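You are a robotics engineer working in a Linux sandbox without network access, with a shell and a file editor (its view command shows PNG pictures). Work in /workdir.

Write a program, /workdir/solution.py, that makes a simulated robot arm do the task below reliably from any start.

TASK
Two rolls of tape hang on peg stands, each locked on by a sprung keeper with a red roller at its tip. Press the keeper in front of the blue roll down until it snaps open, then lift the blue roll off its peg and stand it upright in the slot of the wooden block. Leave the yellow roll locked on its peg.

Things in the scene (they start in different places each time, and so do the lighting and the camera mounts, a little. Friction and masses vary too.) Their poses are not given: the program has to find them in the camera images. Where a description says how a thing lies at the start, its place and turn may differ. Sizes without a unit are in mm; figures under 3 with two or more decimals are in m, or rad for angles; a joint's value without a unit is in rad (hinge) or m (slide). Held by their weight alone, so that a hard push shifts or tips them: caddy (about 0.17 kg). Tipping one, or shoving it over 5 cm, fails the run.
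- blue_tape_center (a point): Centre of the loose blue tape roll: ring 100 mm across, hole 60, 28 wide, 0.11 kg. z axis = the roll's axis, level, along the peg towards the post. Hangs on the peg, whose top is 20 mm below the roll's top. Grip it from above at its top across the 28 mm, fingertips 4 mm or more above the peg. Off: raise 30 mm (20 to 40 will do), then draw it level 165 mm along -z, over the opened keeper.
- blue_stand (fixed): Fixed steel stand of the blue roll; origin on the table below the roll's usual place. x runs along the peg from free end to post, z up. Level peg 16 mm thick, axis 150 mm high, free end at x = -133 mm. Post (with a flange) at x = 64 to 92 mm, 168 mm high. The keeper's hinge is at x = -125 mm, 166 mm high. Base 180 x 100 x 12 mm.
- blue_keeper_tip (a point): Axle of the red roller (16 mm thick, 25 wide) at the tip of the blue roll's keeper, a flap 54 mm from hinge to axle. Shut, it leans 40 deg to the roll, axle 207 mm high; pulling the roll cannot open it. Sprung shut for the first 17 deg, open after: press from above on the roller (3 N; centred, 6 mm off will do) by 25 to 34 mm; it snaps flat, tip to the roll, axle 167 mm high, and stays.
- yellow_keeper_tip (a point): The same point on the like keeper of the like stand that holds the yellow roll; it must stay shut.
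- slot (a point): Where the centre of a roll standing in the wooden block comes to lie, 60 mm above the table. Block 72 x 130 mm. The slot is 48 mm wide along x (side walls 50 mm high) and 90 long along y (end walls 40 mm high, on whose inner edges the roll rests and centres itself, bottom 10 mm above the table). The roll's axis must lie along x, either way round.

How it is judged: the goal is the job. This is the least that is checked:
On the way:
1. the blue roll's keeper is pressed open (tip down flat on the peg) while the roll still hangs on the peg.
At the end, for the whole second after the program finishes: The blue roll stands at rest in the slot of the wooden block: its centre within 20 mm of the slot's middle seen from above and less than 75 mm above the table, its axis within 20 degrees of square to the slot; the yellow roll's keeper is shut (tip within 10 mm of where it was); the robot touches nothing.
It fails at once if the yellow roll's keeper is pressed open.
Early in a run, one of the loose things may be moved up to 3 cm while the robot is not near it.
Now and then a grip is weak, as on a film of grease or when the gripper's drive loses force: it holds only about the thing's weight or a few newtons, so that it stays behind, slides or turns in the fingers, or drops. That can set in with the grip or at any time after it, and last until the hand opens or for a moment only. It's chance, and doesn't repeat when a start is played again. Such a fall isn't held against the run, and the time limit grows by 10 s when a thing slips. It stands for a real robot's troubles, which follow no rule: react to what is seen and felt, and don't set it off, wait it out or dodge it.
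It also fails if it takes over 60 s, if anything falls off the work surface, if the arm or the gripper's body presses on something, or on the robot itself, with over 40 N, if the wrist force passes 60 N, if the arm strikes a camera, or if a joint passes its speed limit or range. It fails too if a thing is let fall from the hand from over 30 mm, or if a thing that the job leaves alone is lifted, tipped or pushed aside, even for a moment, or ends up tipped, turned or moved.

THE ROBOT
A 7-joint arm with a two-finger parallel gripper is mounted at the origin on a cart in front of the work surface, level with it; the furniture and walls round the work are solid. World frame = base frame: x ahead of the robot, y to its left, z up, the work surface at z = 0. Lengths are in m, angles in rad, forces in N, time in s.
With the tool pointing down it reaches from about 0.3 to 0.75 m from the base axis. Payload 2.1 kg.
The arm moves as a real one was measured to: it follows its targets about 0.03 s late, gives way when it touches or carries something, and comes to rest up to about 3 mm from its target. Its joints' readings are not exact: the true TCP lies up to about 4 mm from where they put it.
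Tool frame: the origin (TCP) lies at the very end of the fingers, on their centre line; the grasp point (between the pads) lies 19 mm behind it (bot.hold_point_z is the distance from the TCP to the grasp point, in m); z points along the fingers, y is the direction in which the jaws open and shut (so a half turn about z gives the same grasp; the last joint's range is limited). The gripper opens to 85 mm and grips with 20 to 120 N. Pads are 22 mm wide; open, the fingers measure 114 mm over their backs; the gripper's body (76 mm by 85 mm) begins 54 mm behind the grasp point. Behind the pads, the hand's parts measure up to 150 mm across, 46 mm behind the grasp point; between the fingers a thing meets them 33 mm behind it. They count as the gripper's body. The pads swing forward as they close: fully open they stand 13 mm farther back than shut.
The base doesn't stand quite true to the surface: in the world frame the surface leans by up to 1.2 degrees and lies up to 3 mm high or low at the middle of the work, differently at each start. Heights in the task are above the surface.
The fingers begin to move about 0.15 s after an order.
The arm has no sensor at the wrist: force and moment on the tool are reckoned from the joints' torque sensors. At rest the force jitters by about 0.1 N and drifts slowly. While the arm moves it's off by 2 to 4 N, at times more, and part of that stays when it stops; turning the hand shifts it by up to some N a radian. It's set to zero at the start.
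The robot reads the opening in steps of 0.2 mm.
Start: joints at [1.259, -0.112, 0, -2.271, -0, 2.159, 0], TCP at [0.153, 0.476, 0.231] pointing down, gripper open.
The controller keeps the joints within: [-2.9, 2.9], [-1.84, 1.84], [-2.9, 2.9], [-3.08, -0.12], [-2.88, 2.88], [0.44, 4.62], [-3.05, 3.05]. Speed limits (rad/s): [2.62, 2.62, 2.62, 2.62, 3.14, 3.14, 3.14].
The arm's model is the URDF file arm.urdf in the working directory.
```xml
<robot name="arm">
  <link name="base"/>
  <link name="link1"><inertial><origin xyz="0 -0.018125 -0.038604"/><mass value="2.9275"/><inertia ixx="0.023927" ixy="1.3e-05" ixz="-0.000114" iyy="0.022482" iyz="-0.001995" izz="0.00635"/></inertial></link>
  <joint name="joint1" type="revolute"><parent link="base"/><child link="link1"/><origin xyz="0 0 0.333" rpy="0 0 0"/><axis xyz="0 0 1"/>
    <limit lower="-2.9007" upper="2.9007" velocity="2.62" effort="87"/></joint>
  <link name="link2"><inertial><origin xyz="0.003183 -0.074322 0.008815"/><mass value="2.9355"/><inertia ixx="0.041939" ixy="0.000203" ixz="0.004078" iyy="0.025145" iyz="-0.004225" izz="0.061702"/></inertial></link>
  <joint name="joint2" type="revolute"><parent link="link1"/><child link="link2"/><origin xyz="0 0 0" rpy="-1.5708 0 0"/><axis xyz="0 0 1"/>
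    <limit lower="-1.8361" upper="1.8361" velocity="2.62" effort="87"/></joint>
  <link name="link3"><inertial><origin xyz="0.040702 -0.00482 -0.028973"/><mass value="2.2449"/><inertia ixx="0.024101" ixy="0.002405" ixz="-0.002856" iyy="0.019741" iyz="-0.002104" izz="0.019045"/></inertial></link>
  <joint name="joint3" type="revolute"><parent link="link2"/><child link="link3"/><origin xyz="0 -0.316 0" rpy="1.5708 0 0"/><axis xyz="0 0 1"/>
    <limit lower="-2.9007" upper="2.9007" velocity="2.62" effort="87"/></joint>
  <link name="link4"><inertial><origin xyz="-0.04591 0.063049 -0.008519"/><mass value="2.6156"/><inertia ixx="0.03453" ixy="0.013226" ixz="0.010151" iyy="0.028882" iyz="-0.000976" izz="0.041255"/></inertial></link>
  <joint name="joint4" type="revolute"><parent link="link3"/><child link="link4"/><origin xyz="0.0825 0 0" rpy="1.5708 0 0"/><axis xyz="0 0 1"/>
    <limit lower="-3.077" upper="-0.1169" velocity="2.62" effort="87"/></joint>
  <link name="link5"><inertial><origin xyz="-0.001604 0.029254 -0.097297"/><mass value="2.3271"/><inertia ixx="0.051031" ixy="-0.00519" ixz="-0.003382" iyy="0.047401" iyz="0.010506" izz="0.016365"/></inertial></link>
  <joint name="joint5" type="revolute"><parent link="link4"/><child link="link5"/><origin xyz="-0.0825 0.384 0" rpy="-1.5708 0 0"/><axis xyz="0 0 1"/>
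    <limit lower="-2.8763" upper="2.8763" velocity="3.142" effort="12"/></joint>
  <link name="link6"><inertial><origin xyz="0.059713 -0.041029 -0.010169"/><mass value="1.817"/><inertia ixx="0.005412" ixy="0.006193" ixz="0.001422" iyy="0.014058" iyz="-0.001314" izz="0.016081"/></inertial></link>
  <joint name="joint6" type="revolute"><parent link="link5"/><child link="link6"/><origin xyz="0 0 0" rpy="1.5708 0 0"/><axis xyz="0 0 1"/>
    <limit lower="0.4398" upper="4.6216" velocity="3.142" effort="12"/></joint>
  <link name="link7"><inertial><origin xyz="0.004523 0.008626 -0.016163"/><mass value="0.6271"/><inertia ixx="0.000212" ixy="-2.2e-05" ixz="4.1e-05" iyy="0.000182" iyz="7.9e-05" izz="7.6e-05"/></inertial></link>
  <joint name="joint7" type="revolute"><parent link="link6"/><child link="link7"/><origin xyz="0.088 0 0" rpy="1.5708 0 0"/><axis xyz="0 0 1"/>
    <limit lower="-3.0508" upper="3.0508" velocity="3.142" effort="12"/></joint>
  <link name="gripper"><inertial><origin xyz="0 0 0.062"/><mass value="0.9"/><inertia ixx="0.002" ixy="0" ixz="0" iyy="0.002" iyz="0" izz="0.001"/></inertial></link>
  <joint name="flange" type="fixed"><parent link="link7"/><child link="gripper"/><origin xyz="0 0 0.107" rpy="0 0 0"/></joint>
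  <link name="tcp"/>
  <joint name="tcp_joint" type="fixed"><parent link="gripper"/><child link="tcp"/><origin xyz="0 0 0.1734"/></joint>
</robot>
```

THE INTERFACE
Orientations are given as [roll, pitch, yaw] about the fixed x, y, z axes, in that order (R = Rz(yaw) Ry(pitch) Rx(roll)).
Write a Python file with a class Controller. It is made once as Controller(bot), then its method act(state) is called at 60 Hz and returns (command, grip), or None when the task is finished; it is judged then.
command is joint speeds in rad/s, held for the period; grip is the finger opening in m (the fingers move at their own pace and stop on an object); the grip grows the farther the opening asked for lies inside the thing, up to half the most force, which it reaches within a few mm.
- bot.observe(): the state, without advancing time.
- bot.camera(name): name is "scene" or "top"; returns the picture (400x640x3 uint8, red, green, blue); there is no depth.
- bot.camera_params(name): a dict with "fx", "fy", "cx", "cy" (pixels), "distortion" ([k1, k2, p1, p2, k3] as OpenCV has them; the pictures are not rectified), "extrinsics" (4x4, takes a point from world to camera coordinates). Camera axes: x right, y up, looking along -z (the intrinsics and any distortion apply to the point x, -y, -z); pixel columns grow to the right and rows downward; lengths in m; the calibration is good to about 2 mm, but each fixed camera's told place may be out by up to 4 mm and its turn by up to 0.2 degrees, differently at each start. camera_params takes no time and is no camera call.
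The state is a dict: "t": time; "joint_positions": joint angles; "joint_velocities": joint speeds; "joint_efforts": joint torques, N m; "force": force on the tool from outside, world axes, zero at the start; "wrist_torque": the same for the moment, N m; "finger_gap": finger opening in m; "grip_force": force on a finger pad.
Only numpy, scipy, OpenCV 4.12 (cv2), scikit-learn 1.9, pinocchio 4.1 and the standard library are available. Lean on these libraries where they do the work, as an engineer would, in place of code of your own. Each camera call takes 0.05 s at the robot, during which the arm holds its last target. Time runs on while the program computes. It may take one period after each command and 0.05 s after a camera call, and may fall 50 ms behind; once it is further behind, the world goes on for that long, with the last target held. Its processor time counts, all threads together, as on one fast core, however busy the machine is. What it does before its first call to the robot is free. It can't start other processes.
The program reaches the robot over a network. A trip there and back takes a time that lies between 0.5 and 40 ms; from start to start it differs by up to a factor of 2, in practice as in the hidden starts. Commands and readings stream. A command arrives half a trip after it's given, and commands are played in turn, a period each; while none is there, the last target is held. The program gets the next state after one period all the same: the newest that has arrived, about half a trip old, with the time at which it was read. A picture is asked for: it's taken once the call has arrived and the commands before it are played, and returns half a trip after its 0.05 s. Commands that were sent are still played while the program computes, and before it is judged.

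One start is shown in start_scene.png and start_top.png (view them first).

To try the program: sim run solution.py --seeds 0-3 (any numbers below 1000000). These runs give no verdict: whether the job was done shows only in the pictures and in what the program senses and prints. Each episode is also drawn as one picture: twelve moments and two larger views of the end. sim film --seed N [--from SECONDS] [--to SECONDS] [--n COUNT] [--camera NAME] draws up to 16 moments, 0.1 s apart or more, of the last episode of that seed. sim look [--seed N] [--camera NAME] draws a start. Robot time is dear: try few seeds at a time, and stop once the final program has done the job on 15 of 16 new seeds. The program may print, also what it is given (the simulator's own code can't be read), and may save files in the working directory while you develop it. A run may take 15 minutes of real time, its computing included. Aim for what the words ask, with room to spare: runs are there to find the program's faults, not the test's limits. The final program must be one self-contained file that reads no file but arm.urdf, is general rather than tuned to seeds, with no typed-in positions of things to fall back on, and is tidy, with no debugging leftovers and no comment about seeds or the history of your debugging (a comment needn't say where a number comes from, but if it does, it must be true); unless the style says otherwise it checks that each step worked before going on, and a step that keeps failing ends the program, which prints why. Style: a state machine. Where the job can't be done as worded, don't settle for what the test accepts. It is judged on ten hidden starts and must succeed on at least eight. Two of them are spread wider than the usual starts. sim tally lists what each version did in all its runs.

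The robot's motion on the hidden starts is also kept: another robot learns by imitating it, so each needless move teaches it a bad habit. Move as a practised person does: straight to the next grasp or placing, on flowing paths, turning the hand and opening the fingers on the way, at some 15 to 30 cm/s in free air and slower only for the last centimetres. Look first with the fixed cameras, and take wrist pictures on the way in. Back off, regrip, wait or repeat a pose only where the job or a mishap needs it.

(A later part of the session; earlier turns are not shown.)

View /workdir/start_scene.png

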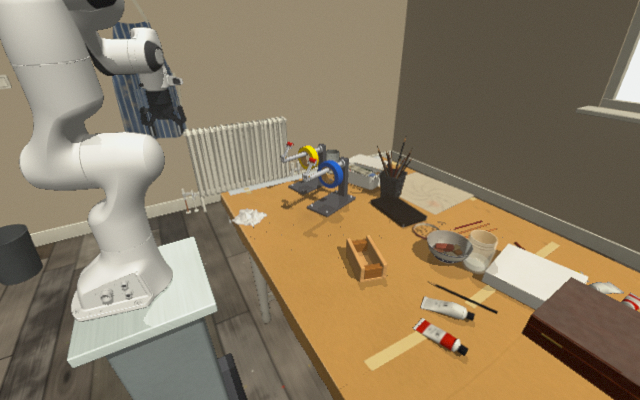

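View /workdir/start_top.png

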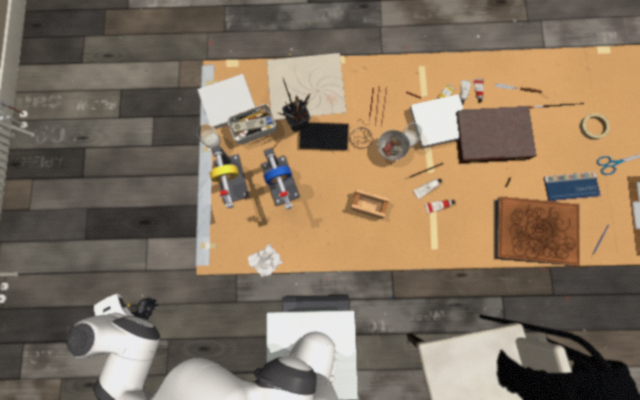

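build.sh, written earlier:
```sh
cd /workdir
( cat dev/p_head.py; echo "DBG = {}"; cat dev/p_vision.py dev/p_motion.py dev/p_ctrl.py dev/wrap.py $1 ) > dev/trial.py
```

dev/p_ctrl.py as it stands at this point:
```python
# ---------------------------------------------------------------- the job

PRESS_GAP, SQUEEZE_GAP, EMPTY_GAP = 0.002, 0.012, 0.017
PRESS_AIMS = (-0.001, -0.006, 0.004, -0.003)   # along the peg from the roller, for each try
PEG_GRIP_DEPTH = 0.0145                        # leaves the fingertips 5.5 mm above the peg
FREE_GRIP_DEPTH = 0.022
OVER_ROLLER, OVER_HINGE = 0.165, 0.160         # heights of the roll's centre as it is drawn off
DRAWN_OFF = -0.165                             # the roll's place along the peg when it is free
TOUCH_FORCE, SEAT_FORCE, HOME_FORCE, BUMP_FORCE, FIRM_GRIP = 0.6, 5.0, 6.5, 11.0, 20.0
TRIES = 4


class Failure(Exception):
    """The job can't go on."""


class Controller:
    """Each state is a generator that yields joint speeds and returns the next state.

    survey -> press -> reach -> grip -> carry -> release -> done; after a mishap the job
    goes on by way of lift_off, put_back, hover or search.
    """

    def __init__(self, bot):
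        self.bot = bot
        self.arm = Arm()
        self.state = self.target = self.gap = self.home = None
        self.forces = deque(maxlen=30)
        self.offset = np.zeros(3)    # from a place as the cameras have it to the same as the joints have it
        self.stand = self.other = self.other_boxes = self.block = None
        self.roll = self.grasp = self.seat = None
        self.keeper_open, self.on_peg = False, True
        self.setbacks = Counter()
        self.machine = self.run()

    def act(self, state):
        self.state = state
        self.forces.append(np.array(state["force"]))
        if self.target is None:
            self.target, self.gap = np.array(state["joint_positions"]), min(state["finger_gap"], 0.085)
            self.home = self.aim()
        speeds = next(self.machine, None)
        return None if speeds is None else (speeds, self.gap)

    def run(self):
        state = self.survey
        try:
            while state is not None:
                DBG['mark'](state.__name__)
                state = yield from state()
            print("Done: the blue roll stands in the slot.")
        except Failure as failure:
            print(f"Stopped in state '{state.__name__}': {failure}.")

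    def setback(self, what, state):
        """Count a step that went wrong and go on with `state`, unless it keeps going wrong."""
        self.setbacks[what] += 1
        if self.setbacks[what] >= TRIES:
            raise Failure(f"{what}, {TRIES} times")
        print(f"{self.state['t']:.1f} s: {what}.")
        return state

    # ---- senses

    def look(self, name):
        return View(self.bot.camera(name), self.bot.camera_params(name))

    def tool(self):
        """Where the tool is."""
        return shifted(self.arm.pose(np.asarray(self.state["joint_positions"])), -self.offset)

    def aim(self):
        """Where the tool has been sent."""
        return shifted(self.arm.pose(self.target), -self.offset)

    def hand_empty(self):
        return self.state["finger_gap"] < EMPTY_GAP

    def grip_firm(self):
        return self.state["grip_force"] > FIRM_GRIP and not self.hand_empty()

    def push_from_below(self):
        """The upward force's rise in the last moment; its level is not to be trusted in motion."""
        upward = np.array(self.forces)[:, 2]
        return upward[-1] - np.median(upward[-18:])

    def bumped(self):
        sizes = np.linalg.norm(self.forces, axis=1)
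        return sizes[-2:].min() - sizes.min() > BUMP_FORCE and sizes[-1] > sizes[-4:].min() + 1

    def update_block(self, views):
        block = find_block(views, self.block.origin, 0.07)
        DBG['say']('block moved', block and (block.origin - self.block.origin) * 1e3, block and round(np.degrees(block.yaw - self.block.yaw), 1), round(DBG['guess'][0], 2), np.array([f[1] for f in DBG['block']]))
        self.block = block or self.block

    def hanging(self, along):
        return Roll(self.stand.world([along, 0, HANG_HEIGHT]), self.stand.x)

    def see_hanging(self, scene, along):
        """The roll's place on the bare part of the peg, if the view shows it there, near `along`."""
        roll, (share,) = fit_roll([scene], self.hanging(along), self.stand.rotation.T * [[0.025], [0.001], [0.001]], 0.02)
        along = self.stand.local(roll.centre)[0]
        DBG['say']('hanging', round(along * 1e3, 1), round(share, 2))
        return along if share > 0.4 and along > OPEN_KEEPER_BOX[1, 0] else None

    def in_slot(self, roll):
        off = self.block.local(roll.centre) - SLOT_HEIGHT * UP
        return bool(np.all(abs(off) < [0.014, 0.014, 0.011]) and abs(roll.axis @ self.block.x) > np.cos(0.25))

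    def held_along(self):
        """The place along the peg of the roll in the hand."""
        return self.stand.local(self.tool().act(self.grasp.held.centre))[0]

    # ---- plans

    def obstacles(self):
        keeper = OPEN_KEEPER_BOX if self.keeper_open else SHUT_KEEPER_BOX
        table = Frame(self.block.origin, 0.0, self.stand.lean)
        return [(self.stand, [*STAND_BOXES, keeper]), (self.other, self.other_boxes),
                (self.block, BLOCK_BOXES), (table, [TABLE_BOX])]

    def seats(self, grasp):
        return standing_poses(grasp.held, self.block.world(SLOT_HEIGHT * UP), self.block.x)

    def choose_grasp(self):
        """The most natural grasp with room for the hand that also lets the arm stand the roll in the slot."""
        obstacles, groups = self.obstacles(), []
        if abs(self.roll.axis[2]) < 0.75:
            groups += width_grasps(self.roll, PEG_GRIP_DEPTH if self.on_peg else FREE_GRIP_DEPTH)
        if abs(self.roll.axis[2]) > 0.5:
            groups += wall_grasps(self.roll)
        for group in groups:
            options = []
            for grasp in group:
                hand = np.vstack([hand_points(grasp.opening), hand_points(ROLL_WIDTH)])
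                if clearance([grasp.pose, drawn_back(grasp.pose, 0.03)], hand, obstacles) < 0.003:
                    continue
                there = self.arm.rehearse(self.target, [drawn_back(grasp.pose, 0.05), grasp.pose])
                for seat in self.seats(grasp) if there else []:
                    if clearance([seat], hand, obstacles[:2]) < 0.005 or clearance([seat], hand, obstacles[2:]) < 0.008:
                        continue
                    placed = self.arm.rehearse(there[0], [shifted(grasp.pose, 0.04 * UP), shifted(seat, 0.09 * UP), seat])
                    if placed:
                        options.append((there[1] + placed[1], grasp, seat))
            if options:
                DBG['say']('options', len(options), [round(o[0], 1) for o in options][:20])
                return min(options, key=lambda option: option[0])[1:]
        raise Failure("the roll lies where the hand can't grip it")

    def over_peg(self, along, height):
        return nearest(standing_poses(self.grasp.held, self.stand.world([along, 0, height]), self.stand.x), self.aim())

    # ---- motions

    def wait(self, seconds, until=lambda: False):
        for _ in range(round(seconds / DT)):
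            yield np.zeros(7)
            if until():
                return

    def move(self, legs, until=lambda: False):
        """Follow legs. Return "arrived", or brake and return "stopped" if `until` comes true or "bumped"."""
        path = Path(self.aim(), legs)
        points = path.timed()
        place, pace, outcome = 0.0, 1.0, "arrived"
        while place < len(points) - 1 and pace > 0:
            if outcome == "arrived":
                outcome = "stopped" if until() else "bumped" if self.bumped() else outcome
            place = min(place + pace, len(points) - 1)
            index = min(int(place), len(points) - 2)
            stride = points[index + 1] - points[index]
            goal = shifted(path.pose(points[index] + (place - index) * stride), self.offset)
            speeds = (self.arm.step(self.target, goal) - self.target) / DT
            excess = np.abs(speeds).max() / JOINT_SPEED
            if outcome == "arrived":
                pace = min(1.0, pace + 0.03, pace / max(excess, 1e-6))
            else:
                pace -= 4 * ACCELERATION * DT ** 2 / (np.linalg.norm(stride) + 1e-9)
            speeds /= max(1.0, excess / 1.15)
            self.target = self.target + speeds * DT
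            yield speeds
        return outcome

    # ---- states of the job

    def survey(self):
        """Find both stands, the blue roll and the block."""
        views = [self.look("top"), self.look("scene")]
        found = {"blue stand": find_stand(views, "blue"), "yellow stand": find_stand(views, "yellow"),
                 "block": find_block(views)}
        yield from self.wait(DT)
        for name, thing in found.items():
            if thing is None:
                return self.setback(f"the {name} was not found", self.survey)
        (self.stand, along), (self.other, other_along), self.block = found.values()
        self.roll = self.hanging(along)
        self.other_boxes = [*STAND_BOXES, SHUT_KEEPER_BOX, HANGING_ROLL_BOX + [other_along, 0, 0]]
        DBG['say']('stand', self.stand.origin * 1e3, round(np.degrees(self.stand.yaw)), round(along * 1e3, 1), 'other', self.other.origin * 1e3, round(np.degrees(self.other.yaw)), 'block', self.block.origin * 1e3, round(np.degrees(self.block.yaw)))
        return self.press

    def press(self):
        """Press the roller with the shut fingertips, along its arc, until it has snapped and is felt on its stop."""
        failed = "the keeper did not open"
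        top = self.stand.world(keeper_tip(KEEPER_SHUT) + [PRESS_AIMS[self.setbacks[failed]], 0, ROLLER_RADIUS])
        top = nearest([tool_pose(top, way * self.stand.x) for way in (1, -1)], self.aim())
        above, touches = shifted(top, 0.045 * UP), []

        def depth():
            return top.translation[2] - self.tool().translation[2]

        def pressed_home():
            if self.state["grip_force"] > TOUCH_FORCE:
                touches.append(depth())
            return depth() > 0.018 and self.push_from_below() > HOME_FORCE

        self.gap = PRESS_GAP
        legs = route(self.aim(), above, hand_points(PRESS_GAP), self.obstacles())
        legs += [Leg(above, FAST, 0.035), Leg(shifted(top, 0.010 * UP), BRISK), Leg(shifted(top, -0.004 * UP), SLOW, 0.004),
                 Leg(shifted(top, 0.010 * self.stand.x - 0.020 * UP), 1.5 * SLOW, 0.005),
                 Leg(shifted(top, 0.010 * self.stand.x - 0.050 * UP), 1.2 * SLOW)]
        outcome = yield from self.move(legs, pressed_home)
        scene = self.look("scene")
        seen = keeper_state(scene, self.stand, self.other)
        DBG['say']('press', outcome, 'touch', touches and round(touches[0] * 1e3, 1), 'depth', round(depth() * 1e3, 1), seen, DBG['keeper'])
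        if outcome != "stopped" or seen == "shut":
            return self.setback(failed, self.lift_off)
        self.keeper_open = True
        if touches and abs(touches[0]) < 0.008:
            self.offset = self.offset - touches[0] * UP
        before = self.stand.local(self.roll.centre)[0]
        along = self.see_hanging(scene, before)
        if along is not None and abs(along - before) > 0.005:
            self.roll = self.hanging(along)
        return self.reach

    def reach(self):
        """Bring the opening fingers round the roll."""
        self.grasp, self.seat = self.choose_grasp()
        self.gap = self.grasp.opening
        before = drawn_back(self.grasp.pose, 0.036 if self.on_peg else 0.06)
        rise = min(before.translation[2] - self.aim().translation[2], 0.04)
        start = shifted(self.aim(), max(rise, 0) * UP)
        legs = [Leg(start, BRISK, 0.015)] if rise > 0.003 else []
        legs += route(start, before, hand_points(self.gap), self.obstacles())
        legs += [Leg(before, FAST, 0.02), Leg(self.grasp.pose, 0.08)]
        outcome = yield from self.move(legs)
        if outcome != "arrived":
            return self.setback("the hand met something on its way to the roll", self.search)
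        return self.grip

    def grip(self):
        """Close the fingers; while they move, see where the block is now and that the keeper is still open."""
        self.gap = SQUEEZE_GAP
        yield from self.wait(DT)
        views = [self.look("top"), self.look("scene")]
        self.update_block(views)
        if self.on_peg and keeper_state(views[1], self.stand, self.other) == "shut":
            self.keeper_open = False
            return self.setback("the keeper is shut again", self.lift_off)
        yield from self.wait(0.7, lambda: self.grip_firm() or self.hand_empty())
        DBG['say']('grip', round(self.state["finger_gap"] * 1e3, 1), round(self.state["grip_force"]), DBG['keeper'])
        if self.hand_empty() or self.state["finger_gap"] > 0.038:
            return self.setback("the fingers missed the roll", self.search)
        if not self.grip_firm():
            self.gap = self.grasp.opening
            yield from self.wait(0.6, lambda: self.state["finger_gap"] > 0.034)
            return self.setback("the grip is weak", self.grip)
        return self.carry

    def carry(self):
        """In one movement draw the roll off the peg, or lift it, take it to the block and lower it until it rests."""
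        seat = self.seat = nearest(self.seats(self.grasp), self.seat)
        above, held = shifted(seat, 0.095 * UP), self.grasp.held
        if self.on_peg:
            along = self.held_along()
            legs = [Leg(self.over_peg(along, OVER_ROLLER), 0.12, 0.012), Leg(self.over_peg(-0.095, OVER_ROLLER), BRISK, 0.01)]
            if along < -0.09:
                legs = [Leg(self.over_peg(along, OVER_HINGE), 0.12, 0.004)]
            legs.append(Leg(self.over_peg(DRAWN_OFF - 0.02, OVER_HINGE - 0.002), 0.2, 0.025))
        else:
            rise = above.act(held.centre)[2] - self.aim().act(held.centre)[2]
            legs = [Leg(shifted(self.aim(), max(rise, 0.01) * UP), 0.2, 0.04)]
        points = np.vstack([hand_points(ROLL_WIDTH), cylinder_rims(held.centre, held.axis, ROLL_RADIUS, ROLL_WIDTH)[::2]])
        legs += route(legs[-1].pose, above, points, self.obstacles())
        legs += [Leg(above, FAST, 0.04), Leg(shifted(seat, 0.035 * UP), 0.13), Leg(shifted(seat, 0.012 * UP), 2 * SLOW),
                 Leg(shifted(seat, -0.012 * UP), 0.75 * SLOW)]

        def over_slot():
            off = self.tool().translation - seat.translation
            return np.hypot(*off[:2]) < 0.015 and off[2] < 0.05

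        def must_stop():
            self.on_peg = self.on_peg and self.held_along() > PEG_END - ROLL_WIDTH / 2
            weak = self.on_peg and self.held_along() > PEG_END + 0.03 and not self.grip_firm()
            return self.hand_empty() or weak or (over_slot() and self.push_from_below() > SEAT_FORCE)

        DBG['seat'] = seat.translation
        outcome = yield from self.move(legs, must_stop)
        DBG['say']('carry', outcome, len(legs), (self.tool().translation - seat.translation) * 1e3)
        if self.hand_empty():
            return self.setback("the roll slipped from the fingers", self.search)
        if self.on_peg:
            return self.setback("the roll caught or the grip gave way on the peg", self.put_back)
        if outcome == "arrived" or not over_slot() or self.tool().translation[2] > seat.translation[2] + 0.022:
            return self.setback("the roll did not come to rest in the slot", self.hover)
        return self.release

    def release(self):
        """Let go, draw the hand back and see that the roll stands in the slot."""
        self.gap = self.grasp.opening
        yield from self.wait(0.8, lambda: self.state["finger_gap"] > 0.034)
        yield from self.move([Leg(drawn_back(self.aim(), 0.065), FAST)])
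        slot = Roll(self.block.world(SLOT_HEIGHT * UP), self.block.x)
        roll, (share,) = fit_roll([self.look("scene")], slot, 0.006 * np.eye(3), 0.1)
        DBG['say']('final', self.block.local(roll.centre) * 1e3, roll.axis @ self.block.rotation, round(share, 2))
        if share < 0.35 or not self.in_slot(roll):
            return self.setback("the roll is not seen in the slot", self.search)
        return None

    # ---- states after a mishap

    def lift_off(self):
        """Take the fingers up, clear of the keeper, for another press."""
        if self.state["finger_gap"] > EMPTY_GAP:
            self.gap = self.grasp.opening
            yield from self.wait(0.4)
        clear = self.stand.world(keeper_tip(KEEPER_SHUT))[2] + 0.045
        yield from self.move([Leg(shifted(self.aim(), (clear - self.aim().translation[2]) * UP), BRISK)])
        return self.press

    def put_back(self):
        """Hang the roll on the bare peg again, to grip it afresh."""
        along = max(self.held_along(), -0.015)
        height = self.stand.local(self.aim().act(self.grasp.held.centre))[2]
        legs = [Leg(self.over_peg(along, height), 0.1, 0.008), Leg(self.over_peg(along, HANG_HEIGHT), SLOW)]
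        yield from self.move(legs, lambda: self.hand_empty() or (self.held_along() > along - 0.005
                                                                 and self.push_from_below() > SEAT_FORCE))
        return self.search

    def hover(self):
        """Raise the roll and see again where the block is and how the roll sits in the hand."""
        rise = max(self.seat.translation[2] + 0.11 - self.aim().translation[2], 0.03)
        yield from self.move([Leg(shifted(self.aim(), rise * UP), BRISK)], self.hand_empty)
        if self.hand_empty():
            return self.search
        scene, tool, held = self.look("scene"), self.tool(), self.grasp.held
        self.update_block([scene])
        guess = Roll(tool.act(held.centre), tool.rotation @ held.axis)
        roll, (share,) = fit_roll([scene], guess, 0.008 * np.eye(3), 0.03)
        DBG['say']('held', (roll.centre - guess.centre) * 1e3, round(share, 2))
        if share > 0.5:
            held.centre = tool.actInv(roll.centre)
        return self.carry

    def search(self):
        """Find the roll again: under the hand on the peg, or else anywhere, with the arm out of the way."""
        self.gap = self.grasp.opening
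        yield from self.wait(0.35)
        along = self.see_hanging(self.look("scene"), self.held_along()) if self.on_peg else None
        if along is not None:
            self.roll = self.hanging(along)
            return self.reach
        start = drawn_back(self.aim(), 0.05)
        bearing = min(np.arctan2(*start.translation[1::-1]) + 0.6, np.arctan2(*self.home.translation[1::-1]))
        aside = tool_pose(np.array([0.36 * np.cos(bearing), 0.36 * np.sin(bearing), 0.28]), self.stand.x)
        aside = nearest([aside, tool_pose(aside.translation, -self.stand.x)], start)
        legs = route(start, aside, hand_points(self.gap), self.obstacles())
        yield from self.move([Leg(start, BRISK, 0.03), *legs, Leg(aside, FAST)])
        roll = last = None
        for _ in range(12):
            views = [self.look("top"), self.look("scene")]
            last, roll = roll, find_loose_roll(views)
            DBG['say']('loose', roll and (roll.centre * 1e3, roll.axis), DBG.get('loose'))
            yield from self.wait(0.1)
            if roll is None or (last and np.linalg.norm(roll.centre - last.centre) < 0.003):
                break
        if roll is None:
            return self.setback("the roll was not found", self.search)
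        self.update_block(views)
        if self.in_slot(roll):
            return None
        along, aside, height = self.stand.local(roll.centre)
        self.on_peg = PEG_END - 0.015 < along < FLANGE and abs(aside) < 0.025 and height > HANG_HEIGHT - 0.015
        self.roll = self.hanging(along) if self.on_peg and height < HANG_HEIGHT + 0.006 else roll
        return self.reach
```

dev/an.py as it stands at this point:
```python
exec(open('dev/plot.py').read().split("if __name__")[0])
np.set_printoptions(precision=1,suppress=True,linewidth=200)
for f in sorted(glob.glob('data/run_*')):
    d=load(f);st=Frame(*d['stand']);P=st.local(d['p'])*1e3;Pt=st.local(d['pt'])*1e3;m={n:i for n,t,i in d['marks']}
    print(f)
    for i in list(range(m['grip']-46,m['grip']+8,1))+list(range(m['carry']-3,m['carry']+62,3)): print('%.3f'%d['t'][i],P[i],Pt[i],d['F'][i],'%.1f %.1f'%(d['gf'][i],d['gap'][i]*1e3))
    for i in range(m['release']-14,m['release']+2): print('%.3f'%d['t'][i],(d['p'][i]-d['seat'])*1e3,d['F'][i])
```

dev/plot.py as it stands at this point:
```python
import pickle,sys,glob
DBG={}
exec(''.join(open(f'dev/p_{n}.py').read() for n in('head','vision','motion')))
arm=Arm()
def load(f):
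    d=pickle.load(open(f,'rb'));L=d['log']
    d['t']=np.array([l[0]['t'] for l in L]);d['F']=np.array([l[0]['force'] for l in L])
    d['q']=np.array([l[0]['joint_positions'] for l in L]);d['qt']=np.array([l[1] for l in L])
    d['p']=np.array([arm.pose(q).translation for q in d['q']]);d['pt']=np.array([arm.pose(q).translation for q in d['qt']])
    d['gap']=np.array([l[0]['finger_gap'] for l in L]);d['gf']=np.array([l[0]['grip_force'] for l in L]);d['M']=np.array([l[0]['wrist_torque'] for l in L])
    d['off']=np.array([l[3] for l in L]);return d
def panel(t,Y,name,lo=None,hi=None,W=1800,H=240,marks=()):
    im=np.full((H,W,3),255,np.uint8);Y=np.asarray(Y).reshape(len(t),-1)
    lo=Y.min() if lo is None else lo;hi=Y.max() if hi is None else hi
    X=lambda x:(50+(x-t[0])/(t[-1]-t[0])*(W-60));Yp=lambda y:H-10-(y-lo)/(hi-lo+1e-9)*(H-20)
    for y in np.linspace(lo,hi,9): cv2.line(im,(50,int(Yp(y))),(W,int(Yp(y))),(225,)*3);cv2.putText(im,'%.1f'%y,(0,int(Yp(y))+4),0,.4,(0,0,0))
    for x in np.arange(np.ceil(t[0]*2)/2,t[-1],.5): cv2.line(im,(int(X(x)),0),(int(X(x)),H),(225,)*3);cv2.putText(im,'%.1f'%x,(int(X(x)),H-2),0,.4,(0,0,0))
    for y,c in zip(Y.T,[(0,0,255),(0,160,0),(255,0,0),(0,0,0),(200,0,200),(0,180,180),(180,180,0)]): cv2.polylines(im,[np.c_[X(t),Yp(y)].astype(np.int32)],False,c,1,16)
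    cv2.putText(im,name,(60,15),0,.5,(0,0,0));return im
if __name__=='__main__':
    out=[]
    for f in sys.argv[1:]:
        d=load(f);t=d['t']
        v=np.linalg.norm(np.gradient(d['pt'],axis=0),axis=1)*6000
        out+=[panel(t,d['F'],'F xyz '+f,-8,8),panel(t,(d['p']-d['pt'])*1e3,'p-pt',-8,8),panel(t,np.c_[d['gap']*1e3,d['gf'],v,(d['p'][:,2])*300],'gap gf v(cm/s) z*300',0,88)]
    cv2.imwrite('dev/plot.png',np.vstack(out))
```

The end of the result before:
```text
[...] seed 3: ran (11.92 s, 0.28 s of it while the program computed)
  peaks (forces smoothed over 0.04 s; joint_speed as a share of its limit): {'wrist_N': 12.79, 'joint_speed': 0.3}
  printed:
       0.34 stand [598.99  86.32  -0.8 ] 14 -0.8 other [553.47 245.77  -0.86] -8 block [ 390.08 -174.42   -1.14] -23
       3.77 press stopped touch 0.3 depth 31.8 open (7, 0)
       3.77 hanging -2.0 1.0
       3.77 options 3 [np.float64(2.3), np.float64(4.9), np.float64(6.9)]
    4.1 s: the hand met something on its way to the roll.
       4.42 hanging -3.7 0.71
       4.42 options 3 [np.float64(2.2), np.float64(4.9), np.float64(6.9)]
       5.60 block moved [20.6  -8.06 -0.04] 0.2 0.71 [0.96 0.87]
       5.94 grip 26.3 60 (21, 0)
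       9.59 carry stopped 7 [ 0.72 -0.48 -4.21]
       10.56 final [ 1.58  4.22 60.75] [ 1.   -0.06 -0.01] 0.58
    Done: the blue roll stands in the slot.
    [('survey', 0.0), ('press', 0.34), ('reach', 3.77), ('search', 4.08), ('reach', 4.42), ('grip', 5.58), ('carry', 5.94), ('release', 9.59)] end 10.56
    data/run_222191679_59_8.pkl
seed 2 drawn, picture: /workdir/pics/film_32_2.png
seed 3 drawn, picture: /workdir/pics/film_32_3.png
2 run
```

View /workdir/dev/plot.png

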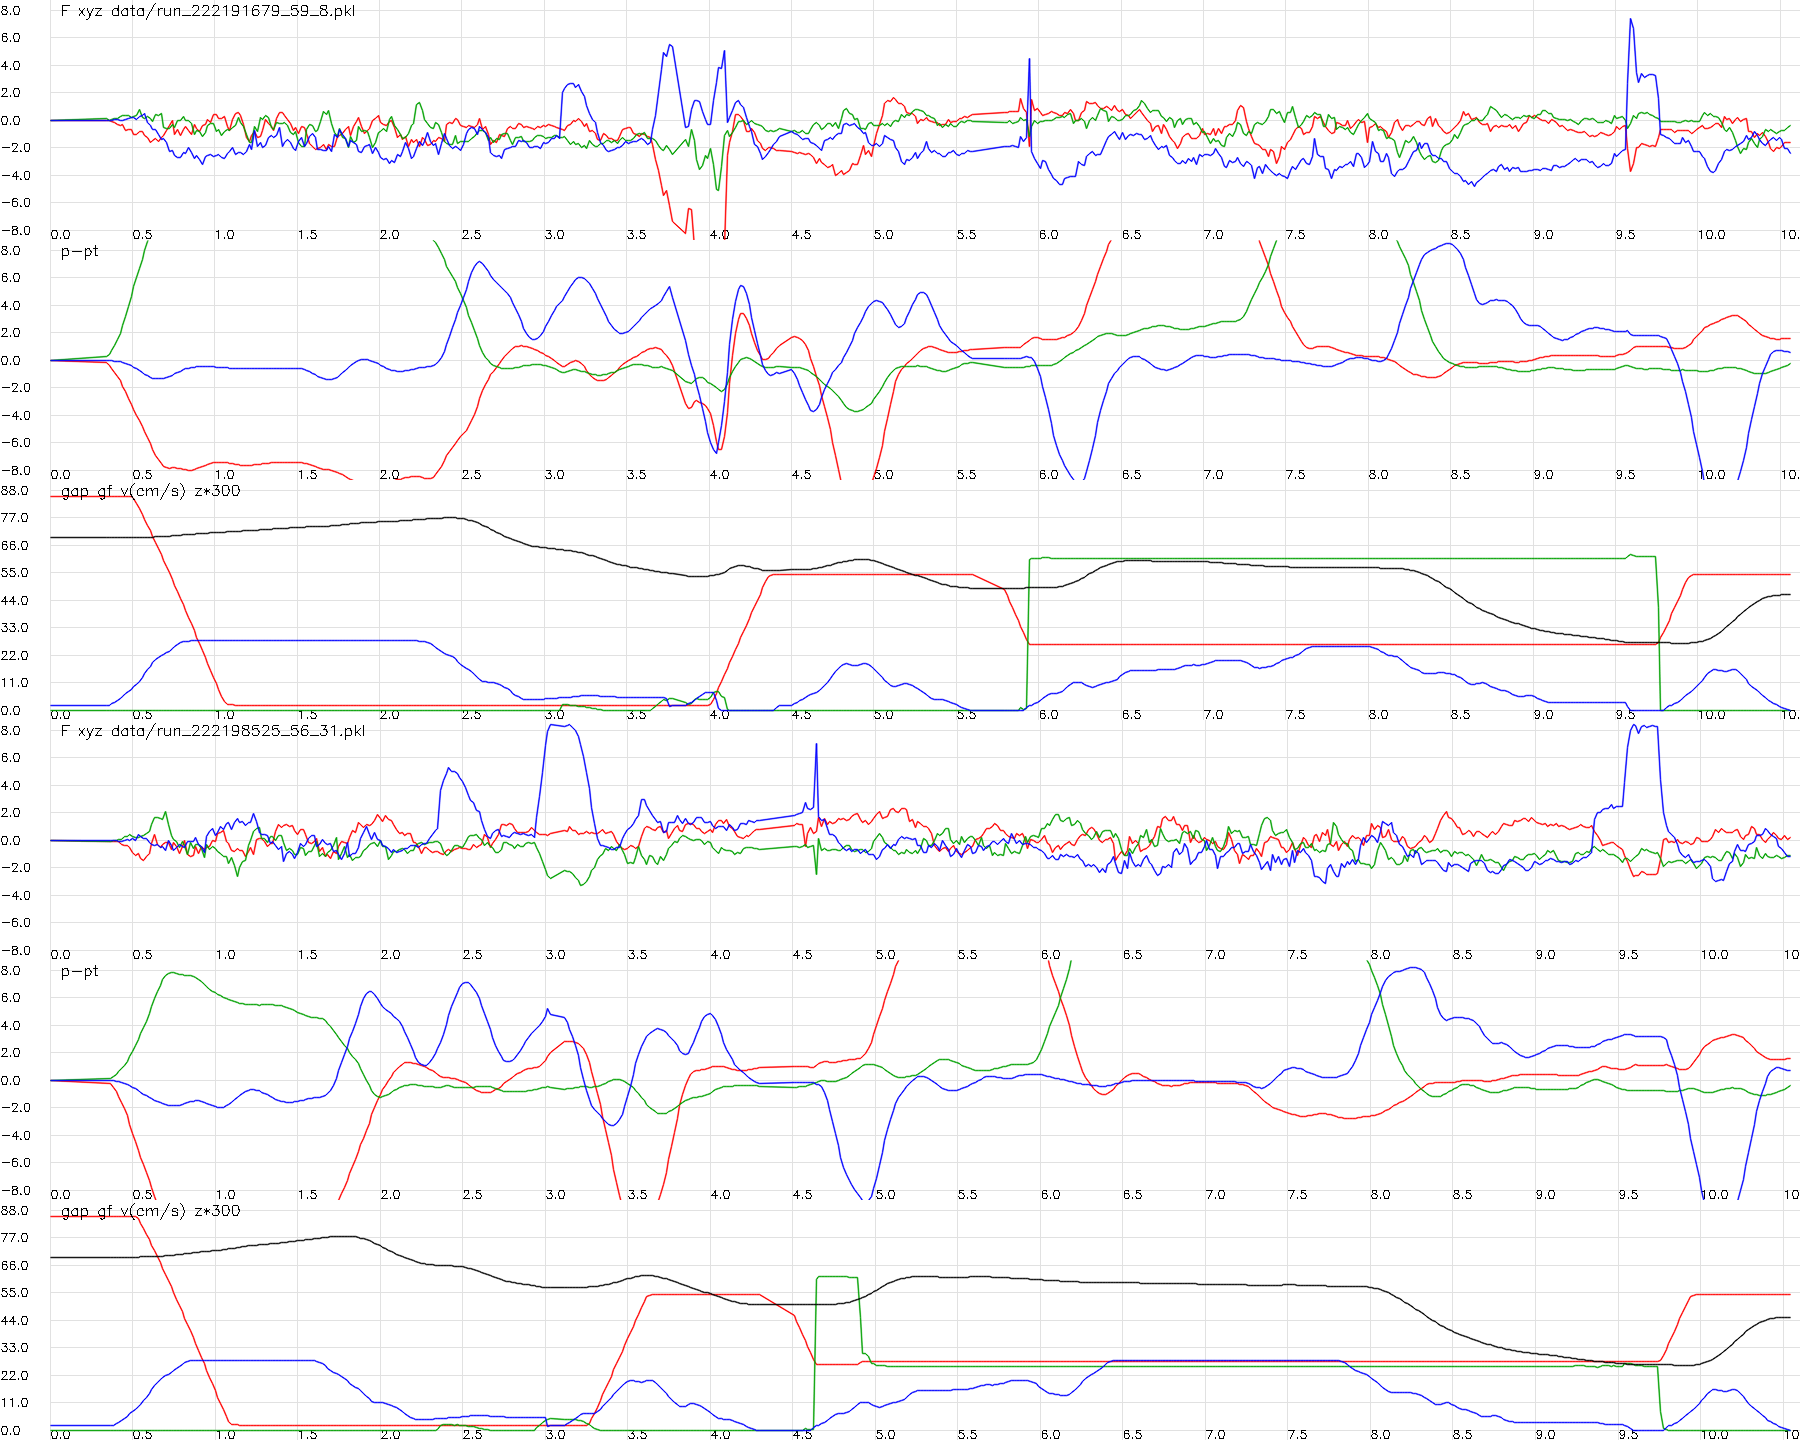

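```bash
cd /workdir; mv data/run_* data/old; python3 - <<'E'
s=open('dev/p_ctrl.py').read()
s=s.replace("0.6, 5.0, 6.5, 11.0, 20.0","0.6, 5.0, 8.0, 11.0, 40.0")
s=s.replace("0.010 * self.stand.x - 0.020 * UP","0.015 * self.stand.x - 0.022 * UP").replace("0.010 * self.stand.x - 0.050 * UP","0.015 * self.stand.x - 0.050 * UP")
s=s.replace("Leg(start, BRISK, 0.015)","Leg(start, BRISK, 0.012)")
s=s.replace('''if outcome == "arrived" or not over_slot() or''','''if not over_slot() or''')
s=s.replace("outcome = yield from self.move(legs, must_stop)\n        DBG['say']('carry', outcome,","yield from self.move(legs, must_stop)\n        DBG['say']('carry',")
s=s.replace('''        if outcome != "stopped" or seen == "shut":''','''        if outcome == "arrived" or depth() < 0.018 or seen == "shut":''')
open('dev/p_ctrl.py','w').write(s)
E
cat > dev/inject.py <<'E'

class Controller(Controller):
    """dev only: opens the fingers briefly DELAY s into the first carry"""
    def act(s, st):
        r = super().act(st)
        c = [m[1] for m in s.marks if m[0] == 'carry']
        if r is not None and c:
            delay = DELAYS[int(round(s.stand.origin[1] * 1e3)) // 50 % len(DELAYS)]
            if delay < st['t'] - c[0] < delay + 0.15:
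                if not hasattr(s, 'said'): s.said = 1; print('INJECT', delay)
                s.hide = st['t']
                return r[0], 0.036
        return r
    def grip_firm(s):
        return super().grip_firm() or (s.state['t'] - getattr(s, 'hide', -9) < 0.5 and not s.hand_empty())
E
inj(){ (cat dev/inject.py; echo "DELAYS=[$1]") > dev/inj.py; sh dev/build.sh dev/inj.py; sim run dev/trial.py --seeds $2 | grep -v peaks_; }; inj 0.55 4; inj 2.1 5;  inj 2.2 6
```

```text
seed 4: ran (14.62 s, 0.36 s of it while the program computed)
  peaks (forces smoothed over 0.04 s; joint_speed as a share of its limit): {'wrist_N': 9.51, 'joint_speed': 0.4}
  printed:
       0.34 stand [645.66 264.34   1.02] 11 3.8 other [621.52 -17.53   0.87] -8 block [ 519.89 -323.31    1.17] 9
       3.54 press stopped touch 2.2 depth 32.1 open (6, 0)
       3.54 hanging 2.5 0.92
       3.54 options 3 [np.float64(2.8), np.float64(5.3), np.float64(7.9)]
       4.79 block moved [18.03 -8.5  -0.25] 0.1 0.83 [0.9  0.92]
       5.13 grip 26.5 61 (12, 0)
    INJECT 0.55
       6.18 carry 9 [ 28.38 580.32 106.96]
    6.2 s: the roll slipped from the fingers.
       6.53 hanging -47.5 0.67
       6.53 options 1 [np.float64(2.3)]
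       7.55 block moved [0.01 0.   0.09] -0.1 0.82 [0.9  0.92]
       7.88 grip 26.5 62 (2, 0)
       12.32 carry 9 [ 0.67 -1.11  3.21]
       13.27 final [ 0.12  3.73 56.97] [ 0.99 -0.1   0.  ] 0.62
    Done: the blue roll stands in the slot.
    [('survey', 0.0), ('press', 0.34), ('reach', 3.54), ('grip', 4.78), ('carry', 5.13), ('search', 6.18), ('reach', 6.53), ('grip', 7.53), ('carry', 7.88), ('release', 12.32)] end 13.27
    data/run_222268650_64_26.pkl
seed 4 drawn, picture: /workdir/pics/film_33_4.png
1 run
seed 5: ran (31.04 s, 0.73 s of it while the program computed)
  peaks (forces smoothed over 0.04 s; joint_speed as a share of its limit): {'wrist_N': 11.86, 'joint_speed': 0.77}
  printed:
       0.35 stand [521.16  20.6    0.14] -11 5.4 other [597.83 208.32   1.7 ] -23 block [ 409.43 -321.2    -2.23] 2
       3.70 press stopped touch -0.1 depth 30.6 open (6, 0)
       3.70 hanging 5.2 0.71
       3.70 options 3 [np.float64(2.5), np.float64(3.6), np.float64(4.8)]
       4.98 block moved [-25.82  11.76   0.04] 0.2 0.76 [0.96 0.91]
       5.33 grip 26.3 61 (15, 0)
    INJECT 2.1
       7.97 carry 9 [-36.4  106.19  97.72]
    8.0 s: the roll slipped from the fingers.
       9.88 loose (array([ 448.16, -179.45,    8.81]), array([0.01, 0.05, 1.  ])) [1. 1.]
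       10.18 loose (array([ 448.07, -179.43,    8.9 ]), array([-0.  ,  0.05,  1.  ])) [1. 1.]
       10.47 block moved [-0.04 -0.19 -0.13] 0.0 0.71 [0.96 0.86]
       10.47 options 24 [np.float64(6.8), np.float64(6.4), np.float64(6.2), np.float64(6.3), np.float64(5.9), np.float64(5.4), np.float64(5.4), np.float64(5.7), np.float64(5.7), np.float64(6.4), np.float64(7.5), np.float64(7.1), np.float64(8.2), np.float64(11.3), np.float64(5.1), np.float64(5.0), np.float64(5.2), np.float64(5.2), np.float64(7.5), np.float64(7.1)]
       13.23 block moved [ 0.01  0.04 -0.02] 0.0 0.67 [0.96 0.85]
       13.57 grip 21.0 60 (15, 0)
       17.48 carry 5 [-0.46 -0.09 -4.7 ]
       29.62 final [ 3.81  2.95 53.25] [1.   0.06 0.03] 0.83
    Done: the blue roll stands in the slot.
    [('survey', 0.0), ('press', 0.35), ('reach', 3.7), ('grip', 4.97), ('carry', 5.33), ('search', 7.97), ('reach', 10.47), ('grip', 13.22), ('carry', 13.57), ('release', 17.48)] end 29.62
    data/run_222332767_52_2.pkl
seed 5 drawn, picture: /workdir/pics/film_34_5.png
1 run
seed 6: ran (25.02 s, 0.98 s of it while the program computed)
  peaks (forces smoothed over 0.04 s; joint_speed as a share of its limit): {'wrist_N': 15.95, 'joint_speed': 0.75}
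  printed:
       0.37 stand [644.31 167.19   3.2 ] -11 -0.2 other [640.55 -27.38   1.09] 7 block [ 553.03 -274.25    1.69] 6
       3.77 press bumped touch 2.1 depth 33.5 open (4, 0)
       3.77 hanging 0.6 0.75
       3.77 options 3 [np.float64(2.3), np.float64(3.2), np.float64(5.0)]
    3.8 s: the hand met something on its way to the roll.
       4.19 hanging -11.5 0.33
       6.28 loose (array([650.06, 173.69, 130.07]), array([ 0.97, -0.23,  0.03])) [0.5  0.79]
       6.58 loose (array([650.73, 173.87, 129.92]), array([ 0.97, -0.23,  0.04])) [0.58 0.79]
       6.88 block moved [23.43 -2.66 -0.12] -0.1 0.77 [0.94 0.87]
       6.88 options 2 [np.float64(3.6), np.float64(4.5)]
       9.41 block moved [ 0.08  0.29 -0.02] -0.1 0.78 [0.94 0.87]
       9.76 grip 26.3 61 (12, 0)
    INJECT 2.2
       12.51 carry 9 [-104.96  197.15  175.34]
    12.5 s: the roll slipped from the fingers.
       14.59 loose (array([385.55, -31.85,  18.27]), array([0.02, 0.05, 1.  ])) [1.   0.96]
       14.89 loose (array([385.38, -31.95,  18.37]), array([0.02, 0.05, 1.  ])) [1.   0.96]
       15.19 block moved [-0.12 -0.1   0.1 ] 0.1 0.77 [0.94 0.87]
       15.19 options 23 [np.float64(5.8), np.float64(5.4), np.float64(5.6), np.float64(5.3), np.float64(5.5), np.float64(5.1), np.float64(5.2), np.float64(4.9), np.float64(5.1), np.float64(4.8), np.float64(5.1), np.float64(4.8), np.float64(5.5), np.float64(5.3), np.float64(9.5), np.float64(6.5), np.float64(6.4), np.float64(7.3), np.float64(6.9), np.float64(8.5)]
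       17.67 block moved [0.02 0.01 0.03] -0.0 0.76 [0.95 0.87]
       18.01 grip 21.5 57 (12, 0)
       22.66 carry 7 [ 1.25 -2.24  5.74]
       23.66 final [ 1.41  5.53 57.89] [ 1.   -0.08  0.03] 0.71
    Done: the blue roll stands in the slot.
    [('survey', 0.0), ('press', 0.37), ('reach', 3.77), ('search', 3.84), ('reach', 6.88), ('grip', 9.39), ('carry', 9.76), ('search', 12.51), ('reach', 15.19), ('grip', 17.65), ('carry', 18.01), ('release', 22.66)] end 23.66
    data/run_222388001_64_16.pkl
seed 6 drawn, picture: /workdir/pics/film_35_6.png
1 run
```

```bash
cd /workdir; sim film --seed 5 --from 12.5 --to 20 --n 12; python3 - <<'E'
exec(open('dev/plot.py').read().split("if __name__")[0])
np.set_printoptions(precision=1,suppress=True,linewidth=200)
f=glob.glob('data/run_*64_16*')[0]
d=load(f);st=Frame(*d['stand']);P=st.local(d['p'])*1e3;Pt=st.local(d['pt'])*1e3;m=d['marks'][2][2]
for i in range(m-44,m+22,2): print('%.3f'%d['t'][i],P[i],Pt[i],d['F'][i],'%.1f %.1f'%(d['gf'][i],d['gap'][i]*1e3))
np.set_printoptions(precision=2)
f=glob.glob('data/run_*52_2*')[0]
d=load(f);m=d['marks'][-1][2]
for i in list(range(m-10,m+80,5))+list(range(m+80,len(d['t']),60)): print('%.3f'%d['t'][i],d['q'][i],(d['pt'][i]-d['seat'])*1e3,d['F'][i],'%.1f %.1f'%(d['gf'][i],d['gap'][i]*1e3))
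E
```

View /workdir/pics/film_34_5.png

```text
picture: /workdir/pics/part_0_5.png
3.033 [-87.7  -0.7 210.9] [-86.7  -0.  206.2] [-0.3  0.   3.9] 1.6 1.9
3.067 [-86.8  -0.7 209.7] [-85.6  -0.1 204.7] [0.2 0.4 3.6] 1.5 1.9
3.100 [-85.8  -0.7 208.2] [-84.4  -0.1 203.2] [-0.   0.1  3.3] 1.3 1.9
3.133 [-84.7  -0.8 206.5] [-83.1  -0.1 201.6] [-0.3  0.   2.9] 0.9 1.9
3.167 [-83.7  -0.8 204.5] [-81.9  -0.1 200.1] [-0.1  0.1  2. ] 0.5 1.9
3.200 [-82.7  -0.8 202.3] [-80.7  -0.1 198.5] [0.2 0.5 1.3] 0.2 1.9
3.233 [-81.5  -0.8 200. ] [-79.8  -0.1 196.9] [0.7 0.6 0.6] 0.0 1.9
3.267 [-80.3  -1.  197.7] [-78.9  -0.1 195.3] [ 0.5 -0.1  0.1] 0.0 1.9
3.300 [-79.1  -1.1 195.6] [-78.2  -0.1 193.7] [ 0.7 -0.9 -0.2] 0.0 1.9
3.333 [-78.   -1.2 193.7] [-77.5  -0.1 192.1] [ 0.6 -0.8 -0.4] 0.0 1.9
3.367 [-77.2  -1.1 192.1] [-77.   -0.1 190.5] [ 0.7 -0.9 -0.3] 0.0 1.9
3.400 [-76.5  -1.1 190.8] [-76.6  -0.1 188.8] [ 0.4 -0.7 -0.2] 0.0 1.9
3.433 [-76.1  -1.  189.5] [-76.3  -0.1 187.2] [ 0.5 -0.6 -0.2] 0.0 1.9
3.467 [-75.8  -1.  188.3] [-76.2  -0.1 185.5] [ 0.6 -0.7  0. ] 0.0 1.9
3.500 [-75.5  -0.9 187.1] [-76.1  -0.1 183.9] [ 0.6 -0.7  0.4] 0.0 1.9
3.533 [-75.3  -0.8 185.8] [-76.1  -0.2 182.3] [ 0.5 -1.1  0.9] 0.5 1.9
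3.567 [-75.1  -0.7 184.6] [-76.1  -0.2 180.7] [ 0.3 -1.8  4.1] 2.4 1.9
3.600 [-74.5  -0.7 183.8] [-76.1  -0.2 179.1] [ 0.3 -1.9  6.5] 3.5 1.9
3.633 [-73.9  -0.7 183.5] [-76.1  -0.2 177.5] [ 0.6 -2.4  7.4] 3.9 1.9
3.667 [-73.3  -0.7 183.3] [-76.   -0.2 175.9] [ 0.1 -2.4  8.3] 4.1 1.9
3.700 [-73.1  -0.7 183. ] [-76.   -0.2 174.3] [ 0.  -2.1  9.9] 5.1 1.9
3.733 [-73.1  -0.7 182.5] [-76.   -0.2 172.7] [-0.2 -2.4 12.7] 6.4 1.9
3.767 [-72.9  -0.7 182. ] [-76.   -0.2 172.3] [-0.8 -2.9 15. ] 7.6 1.9
3.858 [-72.6  -0.7 181.3] [-76.   -0.2 172.3] [-0.9 -3.3 15.6] 8.4 1.9
3.892 [-72.6  -0.7 181.3] [-76.   -0.2 172.3] [-1.1 -3.2 15.5] 7.9 1.9
3.925 [-72.6  -0.7 181.3] [-76.   -0.2 172.3] [-0.9 -3.1 14.9] 7.9 1.9
3.958 [-72.6  -0.7 181.3] [-76.   -0.2 172.3] [-1.  -3.  15.1] 7.9 1.9
3.992 [-72.6  -0.7 181.3] [-76.   -0.2 172.3] [-1.  -2.9 14.7] 7.2 2.6
4.025 [-72.6  -0.7 181.3] [-76.   -0.2 172.3] [-1.4 -2.6 12.7] 5.4 6.7
4.058 [-73.   -0.7 180.8] [-76.   -0.2 172.3] [ 0.2 -1.6  8.1] 2.8 11.5
4.092 [-73.7  -0.7 179.4] [-76.   -0.2 172.3] [ 0.5 -1.1  1.6] 0.0 16.5
4.125 [-74.9  -0.9 176.8] [-76.   -0.2 172.3] [ 1.1 -1.2  2.9] 1.8 21.5
4.158 [-74.3  -0.8 174.9] [-76.   -0.2 172.3] [ 3.6 -2.9  7.2] 4.2 26.5
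17.308 [-0.24  1.1  -0.47 -1.14  0.12  1.07  1.99] [-0.    0.   -7.77] [ 2.49 -6.78  4.07] 69.6 19.4
17.392 [-0.24  1.1  -0.47 -1.14  0.12  1.07  1.99] [-0.    0.   -9.56] [ 2.8  -6.76  5.47] 69.5 19.4
17.475 [-0.24  1.1  -0.47 -1.14  0.12  1.07  1.99] [ -0.     0.   -10.81] [ 4.79 -6.57  9.26] 69.4 19.4
17.558 [-0.24  1.1  -0.47 -1.13  0.12  1.07  1.99] [ -0.     0.   -10.81] [ 4.38 -6.58  9.37] 69.6 19.4
17.642 [-0.24  1.1  -0.47 -1.13  0.12  1.07  1.99] [ -0.     0.   -10.81] [ 3.16 -5.7   7.89] 49.7 20.1
17.725 [-0.24  1.1  -0.47 -1.13  0.13  1.08  1.99] [ -0.     0.   -10.81] [ 4.54 -6.38 -1.16] 0.0 31.5
17.808 [-0.24  1.11 -0.47 -1.13  0.13  1.08  2.  ] [  1.18  -0.47 -10.18] [ 3.25 -6.2  -2.79] 0.0 44.0
17.892 [-0.24  1.11 -0.46 -1.13  0.13  1.08  2.  ] [ 4.77 -1.92 -8.28] [ 3.28 -6.55 -3.85] 0.0 48.0
17.975 [-0.25  1.12 -0.46 -1.1   0.13  1.06  2.  ] [11.69 -4.7  -4.61] [ 3.67 -5.69 -3.57] 0.0 48.0
18.058 [-0.27  1.15 -0.45 -1.02  0.13  1.02  2.01] [22.37 -8.99  1.07] [ 3.19 -6.77 -2.98] 0.0 48.0
18.142 [-0.31  1.19 -0.43 -0.9   0.12  0.96  2.02] [ 31.85 -12.81   6.1 ] [ 3.96 -7.28 -1.9 ] 0.0 48.0
18.225 [-0.35  1.26 -0.4  -0.74  0.11  0.88  2.03] [ 37.47 -15.05   9.13] [ 3.88 -7.61 -0.78] 0.0 48.0
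18.308 [-0.39  1.34 -0.37 -0.57  0.1   0.8   2.05] [ 38.85 -15.41  10.46] [ 4.64 -6.79 -1.24] 0.0 48.0
18.392 [-0.43  1.4  -0.33 -0.46  0.08  0.74  2.06] [ 39.22 -15.14  12.04] [ 3.39 -6.16 -2.02] 0.0 48.0
18.475 [-0.44  1.4  -0.3  -0.45  0.06  0.74  2.07] [ 39.34 -15.14  12.54] [ 3.41 -6.97 -3.31] 0.0 48.0
18.558 [-0.44  1.39 -0.27 -0.46  0.03  0.75  2.08] [ 39.34 -15.09  12.6 ] [ 3.79 -6.63 -1.26] 0.0 48.0
18.642 [-0.44  1.38 -0.25 -0.47  0.02  0.75  2.08] [ 39.36 -15.12  12.61] [ 3.62 -5.6  -0.15] 0.0 48.0
18.725 [-0.45  1.38 -0.24 -0.47  0.01  0.75  2.09] [ 39.34 -15.09  12.6 ] [ 4.12 -6.08 -1.33] 0.0 48.0
18.808 [-0.45  1.38 -0.23 -0.47 -0.    0.75  2.09] [ 39.36 -15.12  12.6 ] [ 3.91 -6.77 -1.98] 0.0 48.0
19.808 [-0.46  1.38 -0.19 -0.47 -0.03  0.75  2.1 ] [ 39.36 -15.11  12.6 ] [ 4.14 -6.46 -0.55] 0.0 48.0
20.808 [-0.46  1.38 -0.19 -0.47 -0.03  0.75  2.1 ] [ 39.36 -15.11  12.6 ] [ 4.02 -6.74 -0.52] 0.0 48.0
21.808 [-0.46  1.38 -0.19 -0.47 -0.03  0.75  2.1 ] [ 39.36 -15.11  12.6 ] [ 4.56 -6.75 -0.29] 0.0 48.0
22.808 [-0.46  1.38 -0.19 -0.47 -0.03  0.75  2.1 ] [ 39.36 -15.11  12.6 ] [ 4.64 -6.18 -0.4 ] 0.0 48.0
23.808 [-0.46  1.38 -0.19 -0.47 -0.03  0.75  2.1 ] [ 39.36 -15.11  12.6 ] [ 4.25 -6.89 -0.75] 0.0 48.0
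24.808 [-0.46  1.38 -0.19 -0.47 -0.03  0.75  2.1 ] [ 39.36 -15.11  12.6 ] [ 4.04 -7.21 -1.08] 0.0 48.0
25.808 [-0.46  1.38 -0.19 -0.47 -0.03  0.75  2.1 ] [ 39.36 -15.11  12.6 ] [ 3.9  -7.31 -1.32] 0.0 48.0
26.808 [-0.46  1.38 -0.19 -0.47 -0.03  0.75  2.1 ] [ 39.36 -15.11  12.6 ] [ 4.12 -6.52 -1.39] 0.0 48.0
27.808 [-0.46  1.38 -0.19 -0.47 -0.03  0.75  2.1 ] [ 39.36 -15.11  12.6 ] [ 4.13 -6.52 -1.81] 0.0 48.0
28.808 [-0.46  1.38 -0.19 -0.47 -0.03  0.75  2.1 ] [ 39.36 -15.11  12.6 ] [ 3.85 -6.46 -1.59] 0.0 48.0
```

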